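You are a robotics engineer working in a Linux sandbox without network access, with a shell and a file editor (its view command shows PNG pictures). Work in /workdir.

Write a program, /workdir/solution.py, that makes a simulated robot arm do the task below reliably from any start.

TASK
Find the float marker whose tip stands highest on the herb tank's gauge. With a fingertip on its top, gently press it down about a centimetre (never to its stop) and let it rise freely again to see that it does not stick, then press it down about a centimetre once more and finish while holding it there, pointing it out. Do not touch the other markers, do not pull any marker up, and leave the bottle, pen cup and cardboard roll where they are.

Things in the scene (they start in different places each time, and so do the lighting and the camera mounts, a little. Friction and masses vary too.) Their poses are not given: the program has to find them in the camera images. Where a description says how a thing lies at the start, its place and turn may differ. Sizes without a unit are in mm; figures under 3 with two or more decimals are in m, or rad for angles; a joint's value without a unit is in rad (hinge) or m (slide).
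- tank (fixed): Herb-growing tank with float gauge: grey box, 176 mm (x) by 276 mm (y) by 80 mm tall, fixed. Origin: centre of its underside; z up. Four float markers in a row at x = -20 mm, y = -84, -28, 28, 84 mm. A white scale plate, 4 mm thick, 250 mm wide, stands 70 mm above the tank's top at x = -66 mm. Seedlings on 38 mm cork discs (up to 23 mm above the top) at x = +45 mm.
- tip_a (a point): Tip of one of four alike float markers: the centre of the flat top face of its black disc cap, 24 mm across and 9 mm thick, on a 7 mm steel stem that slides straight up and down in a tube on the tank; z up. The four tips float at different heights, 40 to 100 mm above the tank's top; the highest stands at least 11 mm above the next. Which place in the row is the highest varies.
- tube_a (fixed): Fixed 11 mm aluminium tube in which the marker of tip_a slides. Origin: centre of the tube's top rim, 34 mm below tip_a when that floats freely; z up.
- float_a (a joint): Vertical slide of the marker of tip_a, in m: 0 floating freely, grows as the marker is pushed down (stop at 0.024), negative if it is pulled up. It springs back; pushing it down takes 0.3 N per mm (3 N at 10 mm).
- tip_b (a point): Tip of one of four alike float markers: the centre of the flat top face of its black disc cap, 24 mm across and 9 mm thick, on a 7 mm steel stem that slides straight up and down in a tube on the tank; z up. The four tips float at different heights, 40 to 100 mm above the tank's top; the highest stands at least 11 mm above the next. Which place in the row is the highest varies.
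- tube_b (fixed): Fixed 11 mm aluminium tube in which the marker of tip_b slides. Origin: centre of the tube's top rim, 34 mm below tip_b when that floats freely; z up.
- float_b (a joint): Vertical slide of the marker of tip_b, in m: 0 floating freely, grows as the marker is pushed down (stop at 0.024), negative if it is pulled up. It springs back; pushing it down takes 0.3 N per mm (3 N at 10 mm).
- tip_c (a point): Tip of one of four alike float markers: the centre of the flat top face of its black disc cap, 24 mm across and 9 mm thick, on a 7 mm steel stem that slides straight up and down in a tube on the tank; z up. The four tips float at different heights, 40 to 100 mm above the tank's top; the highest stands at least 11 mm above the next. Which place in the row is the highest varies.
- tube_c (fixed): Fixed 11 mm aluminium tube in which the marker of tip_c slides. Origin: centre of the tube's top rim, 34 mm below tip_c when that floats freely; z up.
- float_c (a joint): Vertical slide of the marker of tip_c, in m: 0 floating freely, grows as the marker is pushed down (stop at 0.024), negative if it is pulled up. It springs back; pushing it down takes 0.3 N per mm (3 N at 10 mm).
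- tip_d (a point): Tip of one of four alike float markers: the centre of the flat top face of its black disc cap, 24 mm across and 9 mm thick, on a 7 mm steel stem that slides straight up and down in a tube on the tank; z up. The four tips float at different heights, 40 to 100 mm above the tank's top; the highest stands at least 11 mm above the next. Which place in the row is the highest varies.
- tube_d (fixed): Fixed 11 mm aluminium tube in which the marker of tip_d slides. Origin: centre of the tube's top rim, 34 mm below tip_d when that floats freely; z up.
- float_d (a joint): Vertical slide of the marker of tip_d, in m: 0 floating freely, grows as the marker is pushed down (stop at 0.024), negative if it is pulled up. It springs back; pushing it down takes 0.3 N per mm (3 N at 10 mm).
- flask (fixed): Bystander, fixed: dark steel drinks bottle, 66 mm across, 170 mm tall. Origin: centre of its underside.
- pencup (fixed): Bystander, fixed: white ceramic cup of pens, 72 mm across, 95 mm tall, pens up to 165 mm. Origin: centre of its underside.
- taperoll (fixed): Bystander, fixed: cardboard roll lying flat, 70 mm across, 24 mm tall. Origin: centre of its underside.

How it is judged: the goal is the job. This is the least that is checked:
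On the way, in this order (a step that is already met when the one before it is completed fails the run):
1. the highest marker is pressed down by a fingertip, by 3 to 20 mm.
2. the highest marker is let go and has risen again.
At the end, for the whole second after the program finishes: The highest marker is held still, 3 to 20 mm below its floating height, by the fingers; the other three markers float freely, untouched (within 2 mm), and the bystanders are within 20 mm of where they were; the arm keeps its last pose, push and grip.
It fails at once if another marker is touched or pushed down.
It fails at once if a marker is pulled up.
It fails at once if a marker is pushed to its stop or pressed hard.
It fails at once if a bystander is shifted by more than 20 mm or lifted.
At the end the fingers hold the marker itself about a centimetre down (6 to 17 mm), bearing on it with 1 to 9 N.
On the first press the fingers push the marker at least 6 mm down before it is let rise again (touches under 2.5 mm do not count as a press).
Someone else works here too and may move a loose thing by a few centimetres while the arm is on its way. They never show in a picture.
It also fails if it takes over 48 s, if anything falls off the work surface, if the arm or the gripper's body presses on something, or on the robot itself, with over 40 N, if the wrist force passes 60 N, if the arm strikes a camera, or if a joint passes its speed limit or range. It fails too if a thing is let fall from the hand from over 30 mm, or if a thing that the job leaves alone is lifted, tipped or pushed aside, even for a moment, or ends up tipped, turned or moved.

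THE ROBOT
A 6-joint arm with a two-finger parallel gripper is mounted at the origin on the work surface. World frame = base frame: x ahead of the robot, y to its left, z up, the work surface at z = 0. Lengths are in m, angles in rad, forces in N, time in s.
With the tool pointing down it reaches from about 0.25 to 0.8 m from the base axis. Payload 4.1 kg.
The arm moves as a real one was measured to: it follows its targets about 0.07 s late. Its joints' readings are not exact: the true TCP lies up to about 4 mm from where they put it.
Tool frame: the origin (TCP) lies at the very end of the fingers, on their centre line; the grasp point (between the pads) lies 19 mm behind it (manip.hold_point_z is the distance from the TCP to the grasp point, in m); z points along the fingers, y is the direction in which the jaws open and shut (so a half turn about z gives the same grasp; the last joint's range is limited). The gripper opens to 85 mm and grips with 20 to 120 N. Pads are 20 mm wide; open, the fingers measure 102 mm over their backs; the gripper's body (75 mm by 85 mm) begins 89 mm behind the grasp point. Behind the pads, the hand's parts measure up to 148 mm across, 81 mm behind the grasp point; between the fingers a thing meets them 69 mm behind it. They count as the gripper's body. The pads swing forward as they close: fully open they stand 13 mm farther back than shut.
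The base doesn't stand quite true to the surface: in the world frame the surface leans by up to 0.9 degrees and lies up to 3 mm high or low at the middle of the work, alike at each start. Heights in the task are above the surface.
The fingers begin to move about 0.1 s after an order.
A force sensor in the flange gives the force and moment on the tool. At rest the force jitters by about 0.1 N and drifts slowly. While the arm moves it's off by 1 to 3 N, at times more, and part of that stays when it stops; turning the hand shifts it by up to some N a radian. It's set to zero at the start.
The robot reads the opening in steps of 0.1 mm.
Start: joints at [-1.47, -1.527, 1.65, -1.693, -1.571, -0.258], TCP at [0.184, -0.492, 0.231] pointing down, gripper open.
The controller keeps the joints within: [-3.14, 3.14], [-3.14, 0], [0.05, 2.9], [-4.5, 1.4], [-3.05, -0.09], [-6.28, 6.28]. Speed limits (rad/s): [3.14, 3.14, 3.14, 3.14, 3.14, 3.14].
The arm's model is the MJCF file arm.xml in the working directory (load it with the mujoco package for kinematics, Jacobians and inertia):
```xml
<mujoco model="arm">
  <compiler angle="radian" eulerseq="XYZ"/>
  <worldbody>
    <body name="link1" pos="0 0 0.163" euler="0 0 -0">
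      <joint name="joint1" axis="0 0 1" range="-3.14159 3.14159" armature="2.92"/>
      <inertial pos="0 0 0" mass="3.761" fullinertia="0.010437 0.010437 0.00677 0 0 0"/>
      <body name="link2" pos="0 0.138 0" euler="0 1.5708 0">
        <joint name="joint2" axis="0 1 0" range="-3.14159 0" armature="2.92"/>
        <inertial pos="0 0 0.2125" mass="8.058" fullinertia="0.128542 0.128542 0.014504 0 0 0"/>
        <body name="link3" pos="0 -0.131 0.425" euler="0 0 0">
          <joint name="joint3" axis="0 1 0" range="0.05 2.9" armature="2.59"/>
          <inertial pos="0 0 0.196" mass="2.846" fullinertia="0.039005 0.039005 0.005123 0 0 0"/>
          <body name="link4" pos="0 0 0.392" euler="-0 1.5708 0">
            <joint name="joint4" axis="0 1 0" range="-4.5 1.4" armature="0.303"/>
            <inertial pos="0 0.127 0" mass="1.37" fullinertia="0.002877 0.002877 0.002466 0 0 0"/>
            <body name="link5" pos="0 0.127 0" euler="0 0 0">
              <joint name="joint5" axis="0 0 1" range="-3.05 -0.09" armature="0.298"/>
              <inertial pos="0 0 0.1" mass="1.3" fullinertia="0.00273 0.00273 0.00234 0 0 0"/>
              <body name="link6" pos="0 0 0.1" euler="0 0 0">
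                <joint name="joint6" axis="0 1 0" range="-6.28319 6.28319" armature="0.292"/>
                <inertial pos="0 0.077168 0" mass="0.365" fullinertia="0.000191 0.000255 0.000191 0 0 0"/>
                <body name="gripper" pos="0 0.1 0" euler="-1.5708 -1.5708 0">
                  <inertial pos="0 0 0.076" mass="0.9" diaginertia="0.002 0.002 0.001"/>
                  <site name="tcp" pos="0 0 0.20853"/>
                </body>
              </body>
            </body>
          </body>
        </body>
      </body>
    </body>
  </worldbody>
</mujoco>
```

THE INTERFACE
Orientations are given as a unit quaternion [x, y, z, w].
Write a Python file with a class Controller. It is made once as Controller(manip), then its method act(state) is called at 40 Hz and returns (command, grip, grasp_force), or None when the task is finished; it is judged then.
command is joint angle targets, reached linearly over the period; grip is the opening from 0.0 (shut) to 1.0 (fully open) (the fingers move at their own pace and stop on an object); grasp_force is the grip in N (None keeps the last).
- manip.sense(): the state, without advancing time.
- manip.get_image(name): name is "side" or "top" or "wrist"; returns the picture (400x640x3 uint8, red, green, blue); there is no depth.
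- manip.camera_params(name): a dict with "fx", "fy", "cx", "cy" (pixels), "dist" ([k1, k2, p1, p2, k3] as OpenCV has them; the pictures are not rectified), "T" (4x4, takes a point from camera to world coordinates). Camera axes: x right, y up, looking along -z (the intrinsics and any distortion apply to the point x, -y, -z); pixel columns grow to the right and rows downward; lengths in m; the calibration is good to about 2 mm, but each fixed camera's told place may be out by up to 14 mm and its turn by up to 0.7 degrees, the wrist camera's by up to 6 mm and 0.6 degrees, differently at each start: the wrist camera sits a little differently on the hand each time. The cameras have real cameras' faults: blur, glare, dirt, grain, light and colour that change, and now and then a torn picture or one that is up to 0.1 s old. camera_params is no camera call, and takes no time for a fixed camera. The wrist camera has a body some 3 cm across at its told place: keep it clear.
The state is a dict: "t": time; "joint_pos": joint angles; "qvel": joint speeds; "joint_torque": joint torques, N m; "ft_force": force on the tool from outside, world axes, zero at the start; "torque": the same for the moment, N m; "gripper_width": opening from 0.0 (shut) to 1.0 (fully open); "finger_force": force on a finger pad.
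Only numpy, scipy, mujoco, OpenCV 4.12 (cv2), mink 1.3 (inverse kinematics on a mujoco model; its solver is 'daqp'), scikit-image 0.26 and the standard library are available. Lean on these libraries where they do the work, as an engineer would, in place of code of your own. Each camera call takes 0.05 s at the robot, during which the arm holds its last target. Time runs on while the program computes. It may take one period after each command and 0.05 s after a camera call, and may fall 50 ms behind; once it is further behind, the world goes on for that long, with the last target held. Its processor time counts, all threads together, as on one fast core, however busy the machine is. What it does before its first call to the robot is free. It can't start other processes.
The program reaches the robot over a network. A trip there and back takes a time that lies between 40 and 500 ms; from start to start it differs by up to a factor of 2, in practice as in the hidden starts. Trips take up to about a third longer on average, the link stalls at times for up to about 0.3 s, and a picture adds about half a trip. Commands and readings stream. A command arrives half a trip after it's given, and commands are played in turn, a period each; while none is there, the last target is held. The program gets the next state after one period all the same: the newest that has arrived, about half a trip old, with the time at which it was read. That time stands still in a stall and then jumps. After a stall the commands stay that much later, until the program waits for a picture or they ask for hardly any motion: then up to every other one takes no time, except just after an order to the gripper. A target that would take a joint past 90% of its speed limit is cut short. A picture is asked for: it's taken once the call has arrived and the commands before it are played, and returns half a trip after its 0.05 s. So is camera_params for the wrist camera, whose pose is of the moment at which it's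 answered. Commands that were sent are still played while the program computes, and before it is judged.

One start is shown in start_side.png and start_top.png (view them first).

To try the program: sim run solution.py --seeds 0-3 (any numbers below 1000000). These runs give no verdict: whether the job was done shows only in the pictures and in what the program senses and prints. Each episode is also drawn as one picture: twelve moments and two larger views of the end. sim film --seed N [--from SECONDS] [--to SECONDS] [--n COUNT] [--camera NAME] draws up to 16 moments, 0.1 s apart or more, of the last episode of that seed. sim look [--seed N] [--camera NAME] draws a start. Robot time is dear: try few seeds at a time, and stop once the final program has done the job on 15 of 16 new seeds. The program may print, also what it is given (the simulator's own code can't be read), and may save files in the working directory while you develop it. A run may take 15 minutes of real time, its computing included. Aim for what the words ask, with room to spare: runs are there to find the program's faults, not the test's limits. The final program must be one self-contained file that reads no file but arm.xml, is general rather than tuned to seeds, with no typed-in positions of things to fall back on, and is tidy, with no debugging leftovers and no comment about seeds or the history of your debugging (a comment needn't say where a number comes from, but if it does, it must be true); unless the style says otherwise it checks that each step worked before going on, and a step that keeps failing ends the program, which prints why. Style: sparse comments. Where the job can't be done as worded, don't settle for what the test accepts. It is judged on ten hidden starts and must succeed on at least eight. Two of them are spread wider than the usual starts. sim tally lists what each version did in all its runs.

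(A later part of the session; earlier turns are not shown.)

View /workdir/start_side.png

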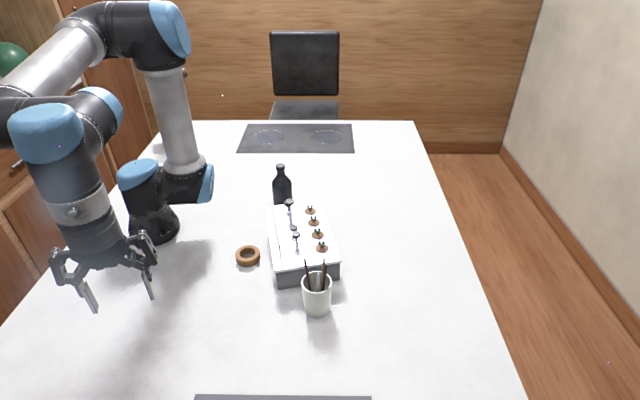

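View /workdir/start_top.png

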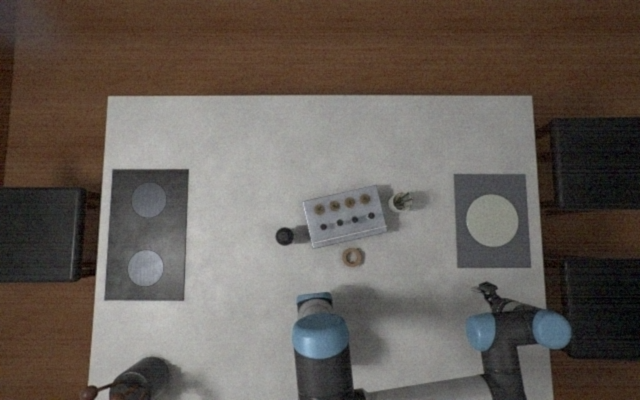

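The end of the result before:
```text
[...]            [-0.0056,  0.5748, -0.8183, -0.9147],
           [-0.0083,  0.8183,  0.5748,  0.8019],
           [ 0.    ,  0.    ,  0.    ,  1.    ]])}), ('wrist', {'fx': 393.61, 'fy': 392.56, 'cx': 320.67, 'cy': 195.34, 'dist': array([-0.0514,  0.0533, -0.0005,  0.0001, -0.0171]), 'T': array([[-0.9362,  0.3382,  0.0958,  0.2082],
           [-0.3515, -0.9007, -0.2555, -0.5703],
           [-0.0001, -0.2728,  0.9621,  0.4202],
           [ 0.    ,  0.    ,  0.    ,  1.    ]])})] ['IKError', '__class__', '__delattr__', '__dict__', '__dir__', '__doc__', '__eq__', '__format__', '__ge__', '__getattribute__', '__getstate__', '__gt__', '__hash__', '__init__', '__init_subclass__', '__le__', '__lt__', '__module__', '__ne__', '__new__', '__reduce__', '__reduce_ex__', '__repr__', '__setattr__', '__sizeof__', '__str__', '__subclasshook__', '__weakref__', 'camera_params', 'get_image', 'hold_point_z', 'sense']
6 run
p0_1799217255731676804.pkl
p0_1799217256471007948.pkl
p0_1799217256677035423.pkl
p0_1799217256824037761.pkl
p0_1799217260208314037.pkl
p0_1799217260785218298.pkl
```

```bash
cd /workdir; cat > dev/v0.py <<'E'
import pickle,glob,cv2,numpy as np,mujoco
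rows=[]
for f in sorted(glob.glob('data/p0_*')):
    d=pickle.load(open(f,'rb'))
    rows.append(d['top'][1][0][100:300,200:500])
    d0=d
im=np.vstack([np.hstack(rows[i:i+2]) for i in (0,2,4)])
cv2.imwrite('pics/a.png',cv2.resize(im,None,fx=2.5,fy=2.5,interpolation=cv2.INTER_CUBIC)[...,::-1])
m=mujoco.MjModel.from_xml_path('arm.xml');dd=mujoco.MjData(m);dd.qpos[:]=d['st']['joint_pos'];mujoco.mj_forward(m,dd)
T=np.eye(4);T[:3,:3]=dd.site_xmat[0].reshape(3,3);T[:3,3]=dd.site_xpos[0]
np.set_printoptions(precision=4,suppress=True)
print(T,np.linalg.inv(T)@d['wrist'][0]['T'],d['hp'])
E
python dev/v0.py; sim look --seed 6 --camera top;sim look --seed 7 --camera top
```

View /workdir/pics/a.png

```text
[[ 0.3512 -0.9363 -0.      0.1844]
 [-0.9363 -0.3512  0.0001 -0.4916]
 [-0.0001 -0.     -1.      0.2312]
 [ 0.      0.      0.      1.    ]] [[ 0.0004  0.9621  0.2728  0.0821]
 [ 1.     -0.0004 -0.      0.0054]
 [ 0.0001  0.2728 -0.9621 -0.189 ]
 [ 0.      0.      0.      1.    ]] 0.0188
picture: /workdir/pics/look_3.png
picture: /workdir/pics/look_4.png
```

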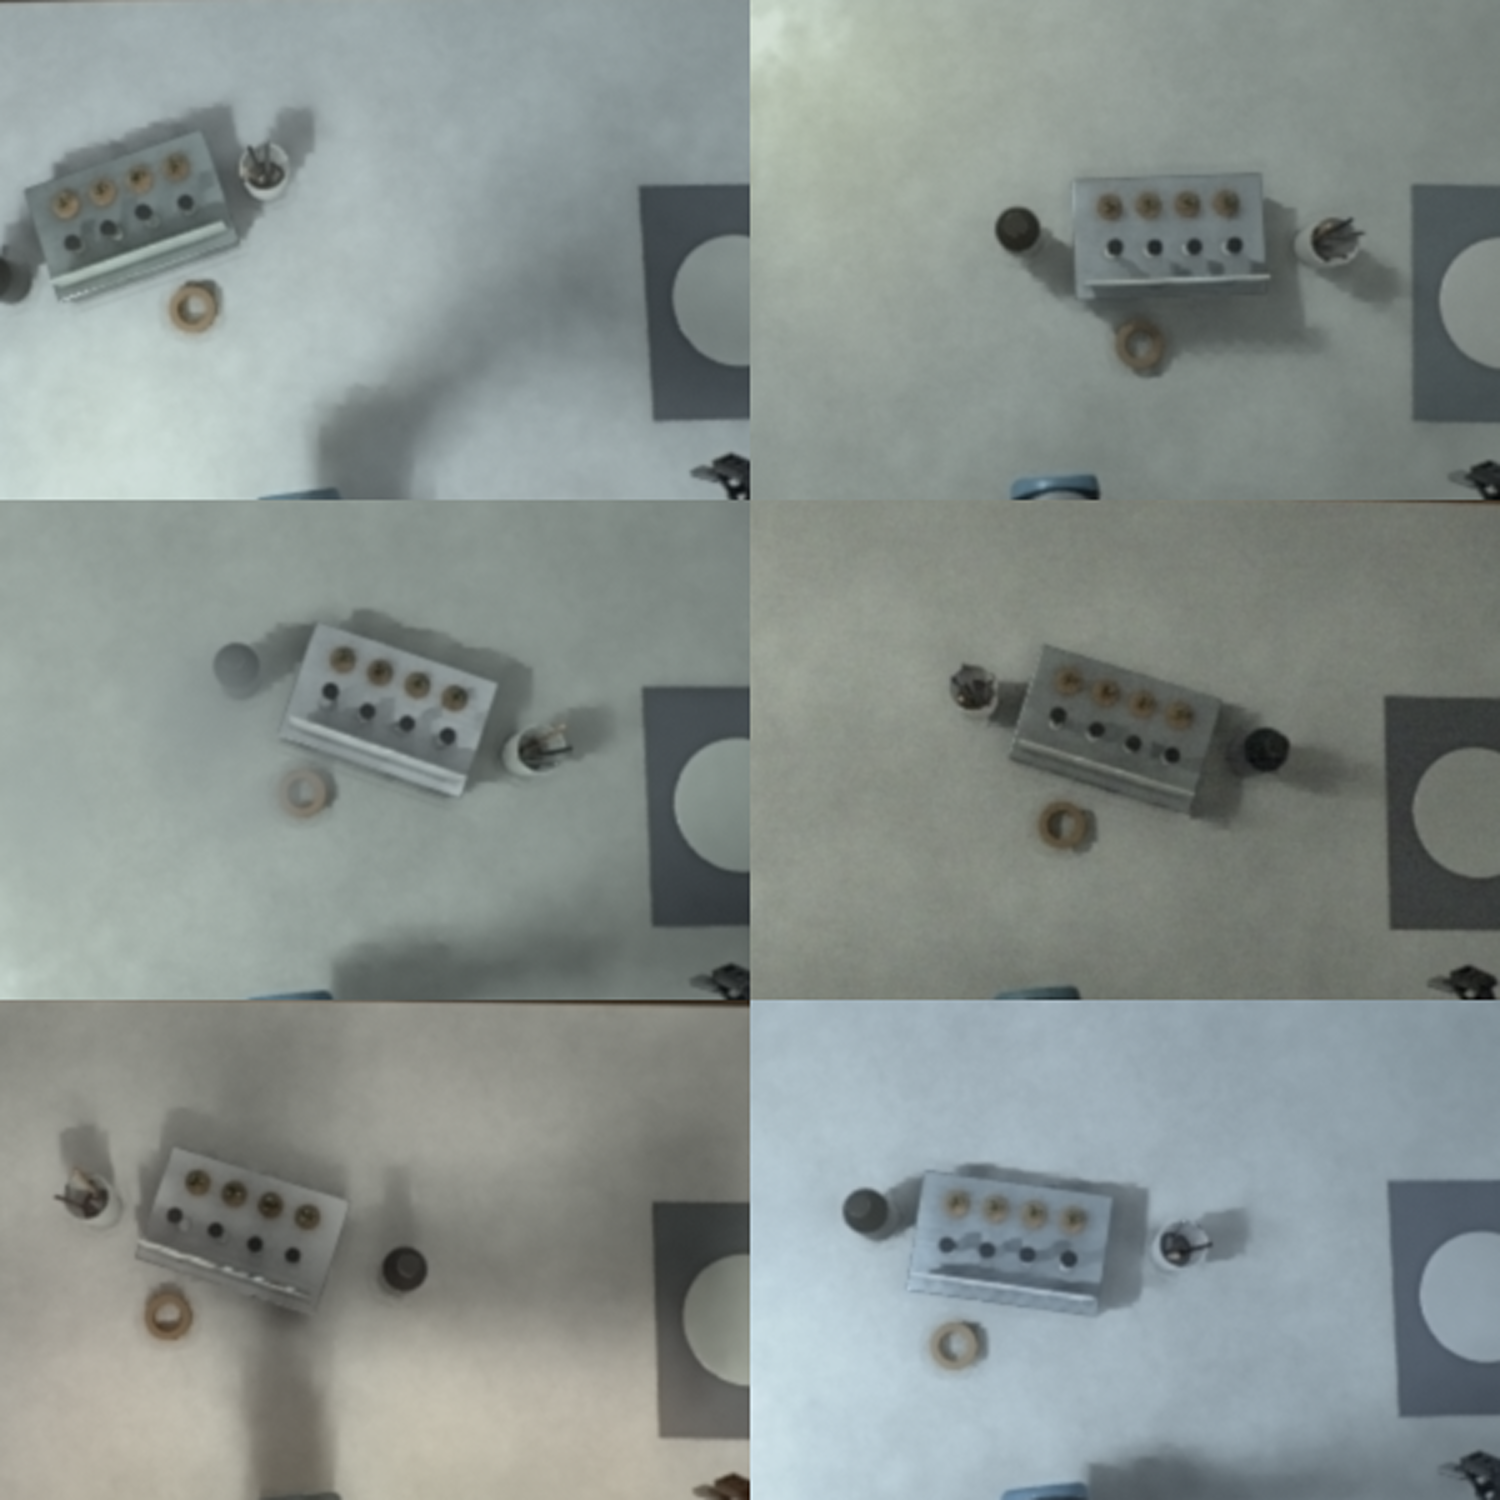

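```bash
cd /workdir; cat > solution.py <<'E'
"""Find the highest float marker, test-press it, then press it again and hold it."""
import cv2
import mink
import mujoco
import numpy as np
from scipy.optimize import least_squares
from scipy.spatial.transform import Rotation, Slerp

cv2.setNumThreads(1)

DT = 0.025

# Tank frame, m.
ROW_Y = np.array([-0.084, -0.028, 0.028, 0.084])
MARKER_X, CORK_X = -0.020, 0.045
TANK_TOP = 0.080
TIP_LOW, TIP_HIGH = TANK_TOP + 0.040, TANK_TOP + 0.100
CAP_RADIUS, CAP_THICKNESS = 0.012, 0.009


class Failure(Exception):
    pass


def rot2(yaw):
    c, s = np.cos(yaw), np.sin(yaw)
    return np.array([[c, -s], [s, c]])


def pose(position, rotation):
    T = np.eye(4)
    T[:3, :3], T[:3, 3] = rotation, position
    return T


def pointing_down(position, yaw):
    return pose(position, Rotation.from_euler("xz", [np.pi, yaw]).as_matrix())


def project(cam, T, points):
    p = (points - T[:3, 3]) @ T[:3, :3]
    x, y = -p[..., 0] / p[..., 2], p[..., 1] / p[..., 2]
    k1, k2, p1, p2, k3 = cam["dist"]
    r2 = x * x + y * y
    radial = 1 + r2 * (k1 + r2 * (k2 + r2 * k3))
    u = x * radial + 2 * p1 * x * y + p2 * (r2 + 2 * x * x)
    v = y * radial + 2 * p2 * x * y + p1 * (r2 + 2 * y * y)
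    return np.stack([cam["fx"] * u + cam["cx"], cam["fy"] * v + cam["cy"]], axis=-1)


def sample(image, pixels):
    return cv2.remap(image, pixels.astype(np.float32), None, cv2.INTER_LINEAR,
                     borderMode=cv2.BORDER_REPLICATE)


def spot_contrast(image, radius, ring):
    """How far the disc around each pixel exceeds the ring around it, on its weakest sides."""
    disc = cv2.GaussianBlur(image, (0, 0), radius / 2)
    around = cv2.GaussianBlur(image, (0, 0), radius / 4)
    n = int(np.ceil(ring))
    padded = cv2.copyMakeBorder(around, n, n, n, n, cv2.BORDER_REPLICATE)
    h, w = image.shape
    offsets = [np.round(n + ring * rot2(a)[0]).astype(int) for a in np.arange(8) * np.pi / 4]
    sides = np.sort([padded[i:i + h, j:j + w] for i, j in offsets], axis=0)
    return disc - sides[-2]


def find_tank(cam, image):
    """Tank x, y, yaw and match score from the top camera: a row of caps beside a row of corks."""
    step = 0.004
    xs, ys = np.arange(0.15, 0.95, step), np.arange(-0.6, 0.6, step)
    grid = np.stack(np.meshgrid(xs, ys), axis=-1)
    log = np.log(image.astype(np.float32) + 8)

    def plane(channel, z):
        return sample(channel, project(cam, cam["T"], np.dstack([grid, np.full(grid.shape[:2], z)])))

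    caps = spot_contrast(plane(-log.mean(axis=2), (TIP_LOW + TIP_HIGH) / 2), 0.012 / step, 0.020 / step)
    corks = spot_contrast(plane(log[..., 0] - log[..., 2], TANK_TOP + 0.005), 0.019 / step, 0.029 / step)
    # The caps' unknown heights shift them a little in the picture.
    caps = cv2.GaussianBlur(cv2.dilate(np.clip(caps / 0.4, 0, 1), np.ones((3, 3))), (0, 0), 1)
    corks = cv2.GaussianBlur(np.sqrt(np.clip(corks / 0.3, 0, 1)), (0, 0), 1)
    n = 26
    h, w = caps.shape
    best = (-1,)
    for yaw in np.radians(np.arange(-180, 180, 3)):
        score = 0
        for response, x in ((caps, MARKER_X), (corks, CORK_X)):
            for y in ROW_Y:
                j, i = np.round(n + rot2(yaw) @ (x, y) / step).astype(int)
                score = score + response[i:h - 2 * n + i, j:w - 2 * n + j]
        _, top, _, (j, i) = cv2.minMaxLoc(score)
        best = max(best, (top / 8, xs[j + n], ys[i + n], yaw))
    return np.array(best[1:]), best[0]


class Arm:
    def __init__(self):
        self.model = mujoco.MjModel.from_xml_path("arm.xml")
        self.config = mink.Configuration(self.model)
        self.task = mink.FrameTask("tcp", "site", position_cost=1.0, orientation_cost=0.3)

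    def fk(self, q):
        self.config.update(q)
        return self.config.get_transform_frame_to_world("tcp", "site").as_matrix()

    def ik(self, T, q):
        self.config.update(q)
        self.task.set_target(mink.SE3.from_matrix(T))
        for _ in range(20):
            velocity = mink.solve_ik(self.config, [self.task], 1.0, "daqp", damping=1e-6)
            self.config.integrate_inplace(velocity, 1.0)
            if np.linalg.norm(self.task.compute_error(self.config)) < 2e-5:
                return self.config.q
        raise Failure("the hand cannot reach %s" % T[:3, 3].round(3))
E
cat > dev/t1.py <<'E'
import sys;sys.path.insert(0,'.')
from solution import *
import pickle,glob,time
for f in sorted(glob.glob('data/p0_*')):
    d=pickle.load(open(f,'rb'))
    for im in d['top'][1]:
        t=time.time();r=find_tank(d['top'][0],im);print(r,time.time()-t)
a=Arm();q=d['st']['joint_pos'];T=a.fk(q);t=time.time()
for i in range(100):
    T[0,3]+=.002;q=a.ik(T,q)
print((time.time()-t)/100, pointing_down([0,0,0],0.1))
E
python dev/t1.py
```

```text
(array([0.574     , 0.268     , 0.31415927]), 0.685085654258728) 0.06786751747131348
(array([0.574     , 0.268     , 0.31415927]), 0.6854627728462219) 0.060044050216674805
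(array([ 0.534     , -0.148     ,  0.05235988]), 0.8522260785102844) 0.057814836502075195
(array([ 0.534     , -0.148     ,  0.05235988]), 0.8510523438453674) 0.05786895751953125
(array([ 0.59      , -0.12      , -0.36651914]), 0.7875818610191345) 0.05790066719055176
(array([ 0.59      , -0.12      , -0.36651914]), 0.7874081134796143) 0.05880451202392578
(array([ 0.574     , -0.088     , -0.31415927]), 0.8560131788253784) 0.05309128761291504
(array([ 0.574     , -0.088     , -0.31415927]), 0.871138334274292) 0.04146909713745117
(array([ 0.554     ,  0.108     , -0.31415927]), 0.8589383959770203) 0.04356265068054199
(array([ 0.554     ,  0.108     , -0.31415927]), 0.8593231439590454) 0.04318356513977051
(array([ 0.53      ,  0.064     , -0.15707963]), 0.7942381501197815) 0.04170536994934082
(array([ 0.53      ,  0.064     , -0.15707963]), 0.7932223081588745) 0.042043209075927734
0.00017643451690673828 [[ 9.95004165e-01  9.98334166e-02  1.22260674e-17  0.00000000e+00]
 [ 9.98334166e-02 -9.95004165e-01 -1.21852867e-16  0.00000000e+00]
 [ 0.00000000e+00  1.22464680e-16 -1.00000000e+00  0.00000000e+00]
 [ 0.00000000e+00  0.00000000e+00  0.00000000e+00  1.00000000e+00]]
```

```bash
cd /workdir; cp solution.py dev/base.py; cat dev/base.py > dev/probe1.py; cat >> dev/probe1.py <<'E'

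import pickle,time
class Controller:
    def __init__(s,m):
        s.m=m; s.arm=Arm(); s.g=s.run(); s.log=[]
    def act(s,st):
        s.st=st; s.log.append(st)
        q=next(s.g,None)
        return None if q is None else (q,0.0,20.)
    def move(s,T,dur):
        A=s.arm.fk(s.q); sl=Slerp([0,1],Rotation.from_matrix([A[:3,:3],T[:3,:3]]))
        n=int(dur/DT)
        for u in np.arange(1,n+1)/n:
            u=u**3*(10-15*u+6*u*u)
            s.q=s.arm.ik(pose(A[:3,3]*(1-u)+T[:3,3]*u,sl(u).as_matrix()),s.q); yield s.q
    def run(s):
        s.q=s.st['joint_pos'].copy(); m=s.m
        top=m.camera_params('top'); im=m.get_image('top')
        tank,sc=find_tank(top,im); print(tank,sc)
        d=dict(top=(top,im),tank=tank,views=[],log=s.log)
        for k,(psi,dy) in enumerate([(-45,-.05),(0,0),(45,.05)]):
            psi=np.radians(psi)
            xy=tank[:2]+rot2(tank[2])@(np.array([MARKER_X,dy])+rot2(psi)@[-.035,0])
            yield from s.move(pointing_down([*xy,.245],tank[2]+psi),3 if k==0 else 1.3)
            for _ in range(14): yield s.q
            im=m.get_image('wrist'); st=m.sense(); cp=m.camera_params('wrist')
            d['views'].append((im,cp,st,s.q.copy()))
            print(st['t'],st['ft_force'].round(2),(st['joint_pos']-s.q).round(4))
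        pickle.dump(d,open('/workdir/data/p1_%d.pkl'%time.time_ns(),'wb'))
E
sim run dev/probe1.py --seeds 6-9
cat > dev/v1.py <<'E'
import pickle,glob,cv2,numpy as np
rows=[np.hstack([v[0] for v in pickle.load(open(f,'rb'))['views']]) for f in sorted(glob.glob('data/p1_*'))]
cv2.imwrite('pics/a.png',np.vstack(rows)[...,::-1])
E
python dev/v1.py
```

View /workdir/pics/a.png

```text
seed 6: ran (9.3 s)
  peaks (forces smoothed over 0.04 s; joint_speed as a share of its limit): {'wrist_N': 2.38, 'joint_speed': 0.34}
  printed:
    [ 0.55       -0.048      -0.10471976] 0.8597171902656555
    3.7333 [-0.98  0.06  0.21] [ 0.  0.  0.  0. -0.  0.]
    5.7917 [-4.65 -1.08  0.27] [-0.  0.  0. -0.  0.  0.]
    7.7917 [-5.15 -3.66  0.37] [ 0. -0. -0. -0. -0.  0.]
seed 7: ran (9.08 s)
  peaks (forces smoothed over 0.04 s; joint_speed as a share of its limit): {'wrist_N': 4.79, 'joint_speed': 0.34}
  printed:
    [ 0.622       0.06       -0.15707963] 0.8508095741271973
    3.6833 [-0.52  0.42 -0.09] [ 0.  0. -0. -0.  0.  0.]
    5.675 [-2.25  1.19 -0.09] [-0.  0. -0. -0. -0.  0.]
    7.625 [-3.42  0.51  0.16] [-0.  0.  0. -0. -0. -0.]
seed 8: ran (9.18 s)
  peaks (forces smoothed over 0.04 s; joint_speed as a share of its limit): {'wrist_N': 3.97, 'joint_speed': 0.34}
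  printed:
    [0.438      0.124      0.20943951] 0.8492077589035034
    3.7583 [ 3.02 -0.72 -0.12] [-0.  0. -0. -0. -0.  0.]
    5.7417 [6.47 0.52 0.08] [-0.  0.  0. -0.  0.  0.]
    7.7167 [ 8.01  4.25 -0.11] [-0. -0. -0.  0. -0.  0.]
seed 9: ran (8.89 s)
  peaks (forces smoothed over 0.04 s; joint_speed as a share of its limit): {'wrist_N': 0.84, 'joint_speed': 0.35}
  printed:
    [ 0.518      -0.156       0.20943951] 0.8395569324493408
    3.65 [-0.1   1.8  -0.43] [ 0. -0. -0. -0.  0. -0.]
    5.5667 [-1.28  2.74 -0.47] [ 0.  0.  0.  0. -0. -0.]
    7.475 [-4.05  2.61 -0.32] [ 0.  0. -0.  0.  0. -0.]
seed 6 drawn, picture: /workdir/pics/film_10_6.png
seed 7 drawn, picture: /workdir/pics/film_10_7.png
seed 8 drawn, picture: /workdir/pics/film_10_8.png
seed 9 drawn, picture: /workdir/pics/film_10_9.png
4 run
```

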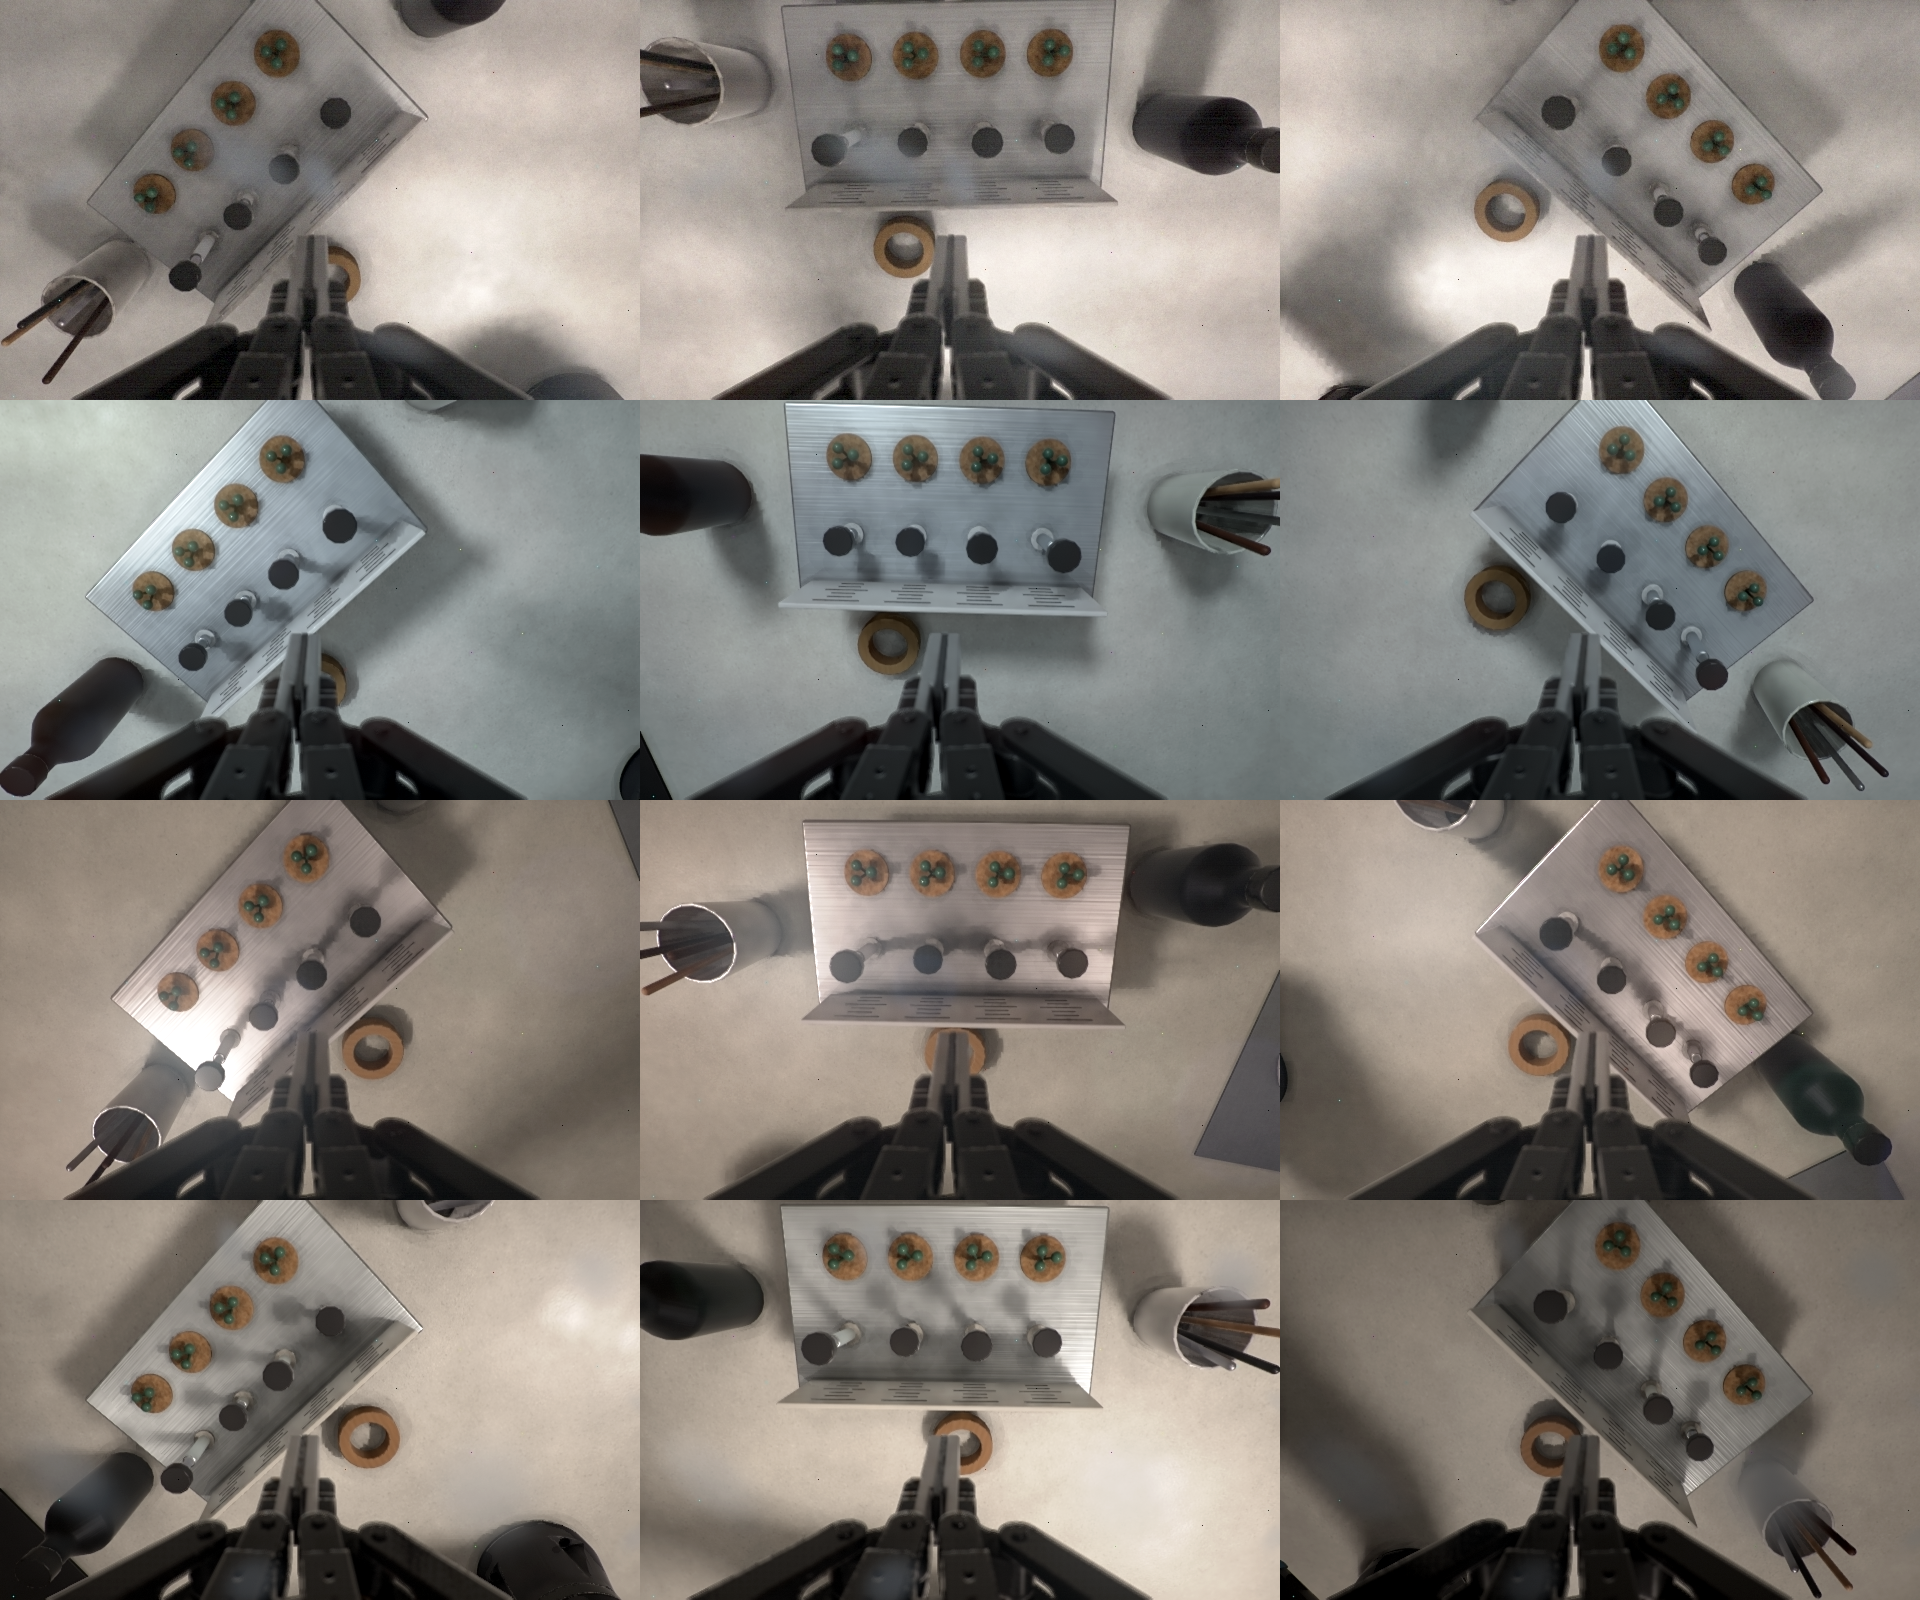

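```bash
cd /workdir; python - <<'E'
s=open('solution.py').read()
a=s.index('def find_tank'); b=s.index('class Arm')
new='''def find_tank(cam, T, image, centre, reach, yaws, step):
    """Tank (x, y, yaw) and its match score from 0 to 1: a row of caps beside a row of corks."""
    margin = 0.105
    xs, ys = (c + np.arange(-r - margin, r + margin, step) for c, r in zip(centre, reach))
    grid = np.stack(np.meshgrid(xs, ys), axis=-1)
    log = np.log(cv2.GaussianBlur(image.astype(np.float32), (0, 0), 0.7) + 8)

    def plane(channel, z):
        return sample(channel, project(cam, T, np.dstack([grid, np.full(grid.shape[:2], z)])))

    caps = spot_contrast(plane(-log.mean(axis=2), (TIP_LOW + TIP_HIGH) / 2), 0.012 / step, 0.020 / step)
    corks = spot_contrast(plane(log[..., 0] - log[..., 2], TANK_TOP + 0.005), 0.028 / step, 0.029 / step)
    # The caps' unknown heights shift them a little in the picture.
    slack = np.ones((2 * round(0.004 / step) + 1,) * 2)
    caps = cv2.GaussianBlur(cv2.dilate(np.clip(caps / 0.4, 0, 1), slack), (0, 0), 0.004 / step)
    corks = cv2.GaussianBlur(np.sqrt(np.clip(corks / 0.5, 0, 1)), (0, 0), 0.004 / step)
    n = round(margin / step)
    h, w = caps.shape
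    best = (-1,)
    for yaw in yaws:
        score = 0
        for response, x in ((caps, MARKER_X), (corks, CORK_X)):
            for y in ROW_Y:
                j, i = np.round(n + rot2(yaw) @ (x, y) / step).astype(int)
                score = score + response[i:h - 2 * n + i, j:w - 2 * n + j]
        _, top, _, (j, i) = cv2.minMaxLoc(score)
        best = max(best, (top / 8, xs[j + n], ys[i + n], yaw))
    return np.array(best[1:]), best[0]


def marker_places(tank):
    return tank[:2] + np.column_stack([np.full(4, MARKER_X), ROW_Y]) @ rot2(tank[2]).T


def cap_outline(cam, T, tip):
    """Pixels around a cap's silhouette and their outward normals."""
    spokes = np.column_stack([np.cos(RIM), np.sin(RIM), np.zeros_like(RIM)])
    rim = tip + CAP_RADIUS * spokes
    normals = project(cam, T, rim + 0.001 * np.roll(spokes, -len(RIM) // 4, axis=0)) - project(cam, T, rim)
    normals = normals[:, ::-1] * (-1, 1) / np.linalg.norm(normals, axis=1, keepdims=True)
    rim[spokes @ (T[:3, 3] - tip) > 0, 2] -= CAP_THICKNESS
    return project(cam, T, rim), normals


def find_cap(cam, T, log, place, heights, slack):
    """The pixel of the cap's tip, sought within `slack` pixels of the given place, or None."""
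    def contrast(points, normals):
        return sample(log, points + 1.5 * normals) - sample(log, points - 1.5 * normals)

    shifts = np.mgrid[-slack:slack + 1:2, -slack:slack + 1:2].reshape(2, -1).T
    best = (-np.inf,)
    for z in heights:
        points, normals = cap_outline(cam, T, np.append(place, z))
        score = np.tanh(contrast(points + shifts[:, None], normals) / 0.2).mean(axis=1)
        best = max(best, (score.max(), z, score.argmax()))
    tip, shift = np.append(place, best[1]), shifts[best[2]]
    points, normals = cap_outline(cam, T, tip)
    offsets = np.arange(-3.5, 3.6, 0.25)
    profile = contrast(points + shift + offsets[:, None, None] * normals, normals)
    weights = np.clip(profile - 0.7 * profile.max(axis=0), 0, None) + 1e-9
    edge = offsets @ weights / weights.sum(axis=0)
    seen = profile.max(axis=0) > 0.06
    if seen.mean() < 0.7:
        return None
    A = np.column_stack([normals, np.ones(len(normals))])[seen]
    fit = least_squares(lambda p: A @ p - edge[seen], np.zeros(3), lambda p: A, loss="cauchy", f_scale=0.4)
    if np.sum(np.abs(fit.fun) < 0.8) < 0.65 * len(RIM):
        return None
    return project(cam, T, tip) + shift + fit.x[:2]


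def log_grey(image):
    return np.log(cv2.GaussianBlur(image.mean(axis=2, dtype=np.float32), (0, 0), 0.8) + 8)


def survey(cam, mount, sightings, tank):
    """Fit the four tips and the camera's mount to sightings (hand pose, marker, pixel).

    Returns the tips, their standard errors, the mount and each sighting's miss in pixels.
    """
    def unpack(p):
        return p[:12].reshape(4, 3), mount @ pose(p[12:15], Rotation.from_rotvec(p[15:18]).as_matrix())

    def misses(p):
        tips, M = unpack(p)
        return np.array([project(cam, hand @ M, tips[i]) - pixel for hand, i, pixel in sightings])

    def residuals(p):
        tips = p[:12].reshape(4, 3)
        return np.concatenate([
            misses(p).ravel() / 0.4,
            (tips[:, :2] - marker_places(p[18:])).ravel() / 0.0004,
            (tips[:, 2] - start[2]) / 0.1, p[12:15] / 0.005, p[15:18] / 0.008])

    start = np.concatenate([np.column_stack([marker_places(tank), np.full(4, (TIP_LOW + TIP_HIGH) / 2)]).ravel(),
                            np.zeros(6), tank])
    fit = least_squares(residuals, start, x_scale=0.01, max_nfev=20)
    fit = least_squares(residuals, fit.x, x_scale=0.01, loss="soft_l1", f_scale=1.5, max_nfev=30)
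    sigma = np.sqrt(np.diag(np.linalg.inv(fit.jac.T @ fit.jac)))
    print('   mount',(fit.x[12:18]*1000).round(1),(sigma[12:18]*1000).round(1))
    tips, M = unpack(fit.x)
    return tips, sigma[:12].reshape(4, 3), M, np.linalg.norm(misses(fit.x), axis=1)


'''
s=s[:a]+new+s[b:]
s=s.replace("CAP_RADIUS, CAP_THICKNESS = 0.012, 0.009\n","CAP_RADIUS, CAP_THICKNESS = 0.012, 0.009\nRIM = np.linspace(0, 2 * np.pi, 48, endpoint=False)\n")
open('solution.py','w').write(s)
E
cat > dev/t2.py <<'E'
import sys;sys.path.insert(0,'.')
from solution import *
import pickle,glob,time
np.set_printoptions(precision=4,suppress=True,linewidth=160)
arm=Arm();rows=[]
for f in sorted(glob.glob('data/p0_*')):
    d=pickle.load(open(f,'rb'));c=d['top'][0]
    print(find_tank(c,c['T'],d['top'][1][0],(.55,0),(.3,.5),np.radians(np.arange(-180,180,3)),.004))
for f in sorted(glob.glob('data/p1_*')):
    d=pickle.load(open(f,'rb'));S=[];print(d['tank'])
    for im,cam,st,q in d['views']:
        hand=arm.fk(st['joint_pos']);mount=np.linalg.inv(hand)@cam['T'];T=cam['T']
        t=time.time()
        tank,sc=find_tank(cam,T,im,d['tank'][:2],(.05,.05),d['tank'][2]+np.radians(np.arange(-8,8.1,1)),.002)
        t1=time.time();log=log_grey(im);row=[]
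        for i,p in enumerate(marker_places(tank)):
            px=find_cap(cam,T,log,p,np.arange(TIP_LOW-.01,TIP_HIGH+.011,.008),10)
            if px is not None:
                S.append((hand,i,px))
                c=cv2.getRectSubPix(im,(50,50),tuple(px));c=cv2.resize(c,None,fx=3,fy=3);cv2.circle(c,(74,74),2,(255,0,0),-1)
            else: c=np.zeros((150,150,3),np.uint8)
            rows.append(c)
        print(' ',tank,sc,mount[:3,3],t1-t,time.time()-t1)
    t=time.time();tips,sg,M,miss=survey(cam,mount,S,tank);print(tips*1000,sg[0]*1000,miss.round(2),time.time()-t)
cv2.imwrite('pics/a.png',np.vstack([np.hstack(rows[i:i+12]) for i in range(0,len(rows),12)])[...,::-1])
E
python dev/t2.py
```

View /workdir/pics/a.png

```text
(array([0.577 , 0.271 , 0.3142]), 0.48819243907928467)
(array([ 0.533 , -0.149 ,  0.0524]), 0.687829315662384)
(array([ 0.589 , -0.121 , -0.3665]), 0.6026385426521301)
(array([ 0.573 , -0.089 , -0.3142]), 0.6869549751281738)
(array([ 0.553 ,  0.107 , -0.3142]), 0.6915411949157715)
(array([ 0.529 ,  0.063 , -0.1571]), 0.6194161772727966)
[ 0.55   -0.048  -0.1047]
  [ 0.557  -0.045  -0.0873] 0.6934675574302673 [ 0.0821  0.0054 -0.189 ] 0.013533830642700195 0.0264739990234375
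  [ 0.557  -0.043  -0.1047] 0.698253870010376 [ 0.0821  0.0054 -0.189 ] 0.01358795166015625 0.02017521858215332
  [ 0.557  -0.043  -0.1047] 0.7197387218475342 [ 0.0821  0.0054 -0.189 ] 0.013525247573852539 0.020256996154785156
   mount [-0.4  1.5  0.4 -3.6 -0.4 -2. ] [1.8 2.1 4.8 5.5 5.9 6.5]
[[ 529.4436 -126.6396  136.4114]
 [ 534.0318  -70.8194  148.5632]
 [ 538.899   -15.0728  140.706 ]
 [ 543.2288   40.8132  164.8239]] [0.6147 0.4747 5.2579] [0.08 0.07 0.1  0.27 0.12 0.09 0.08 0.22 0.05 0.09 0.11 0.09] 0.03229808807373047
[ 0.622   0.06   -0.1571]
  [ 0.627   0.061  -0.1571] 0.7350628972053528 [ 0.0821  0.0054 -0.189 ] 0.013766288757324219 0.02028656005859375
  [ 0.627  0.065 -0.192] 0.7373355627059937 [ 0.0821  0.0054 -0.189 ] 0.013765573501586914 0.01992940902709961
  [ 0.625  0.065 -0.192] 0.7459012269973755 [ 0.0821  0.0053 -0.189 ] 0.013550758361816406 0.020340919494628906
   mount [ 2.3  1.2  0.4  0.3 -0.5 -4.3] [1.7 2.  4.8 5.3 5.5 6.6]
[[590.1734 -15.6053 167.1522]
 [601.0529  39.4784 147.1211]
 [611.6999  94.3453 125.0654]
 [622.2555 149.3809 129.355 ]] [0.617  0.4294 5.1096] [0.14 0.04 0.1  0.08 0.17 0.12 0.12 0.07 0.08 0.15 0.08 0.02] 0.029039859771728516
[ 0.518  -0.156   0.2094]
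  [ 0.511  -0.169   0.2269] 0.5516477823257446 [ 0.0821  0.0054 -0.189 ] 0.013246774673461914 0.01978135108947754
  [ 0.513 -0.165  0.192] 0.5354306101799011 [ 0.0821  0.0054 -0.189 ] 0.013269424438476562 0.01961064338684082
  [ 0.511 -0.161  0.192] 0.6742437481880188 [ 0.0821  0.0054 -0.189 ] 0.01333165168762207 0.020311355590820312
   mount [-0.9 -0.3 -0.  -2.7  2.7  0.4] [1.9 2.1 4.8 5.4 6.3 6.3]
[[ 505.0355 -250.2802  139.2858]
 [ 493.9717 -195.2854  146.6363]
 [ 483.251  -140.5494  131.6339]
 [ 471.8819  -85.4632  161.1806]] [0.5659 0.5012 5.2269] [0.2  0.05 0.31 0.07 0.11 0.3  0.23 0.2  0.09 0.23 0.2  0.27] 0.03150582313537598
[0.438  0.124  0.2094]
  [0.441 0.133 0.192] 0.6896089911460876 [ 0.0821  0.0054 -0.189 ] 0.013388633728027344 0.02060103416442871
  [0.441 0.137 0.192] 0.6680688261985779 [ 0.0821  0.0054 -0.189 ] 0.013636112213134766 0.020888328552246094
  [0.439 0.137 0.192] 0.7023280262947083 [ 0.0821  0.0054 -0.189 ] 0.01386404037475586 0.02087569236755371
   mount [ 3.5  2.6  0.8 -4.1  3.3  0.9] [1.8 2.1 4.9 5.6 5.9 6.4]
[[438.6212  47.229  128.2806]
 [427.1602 102.0315 146.216 ]
 [416.103  156.6605 130.4799]
 [404.4245 211.9265 162.4335]] [0.5077 0.5558 5.321 ] [0.14 0.1  0.18 0.07 0.28 0.24 0.28 0.03 0.17 0.08 0.39 0.19] 0.03163027763366699
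```

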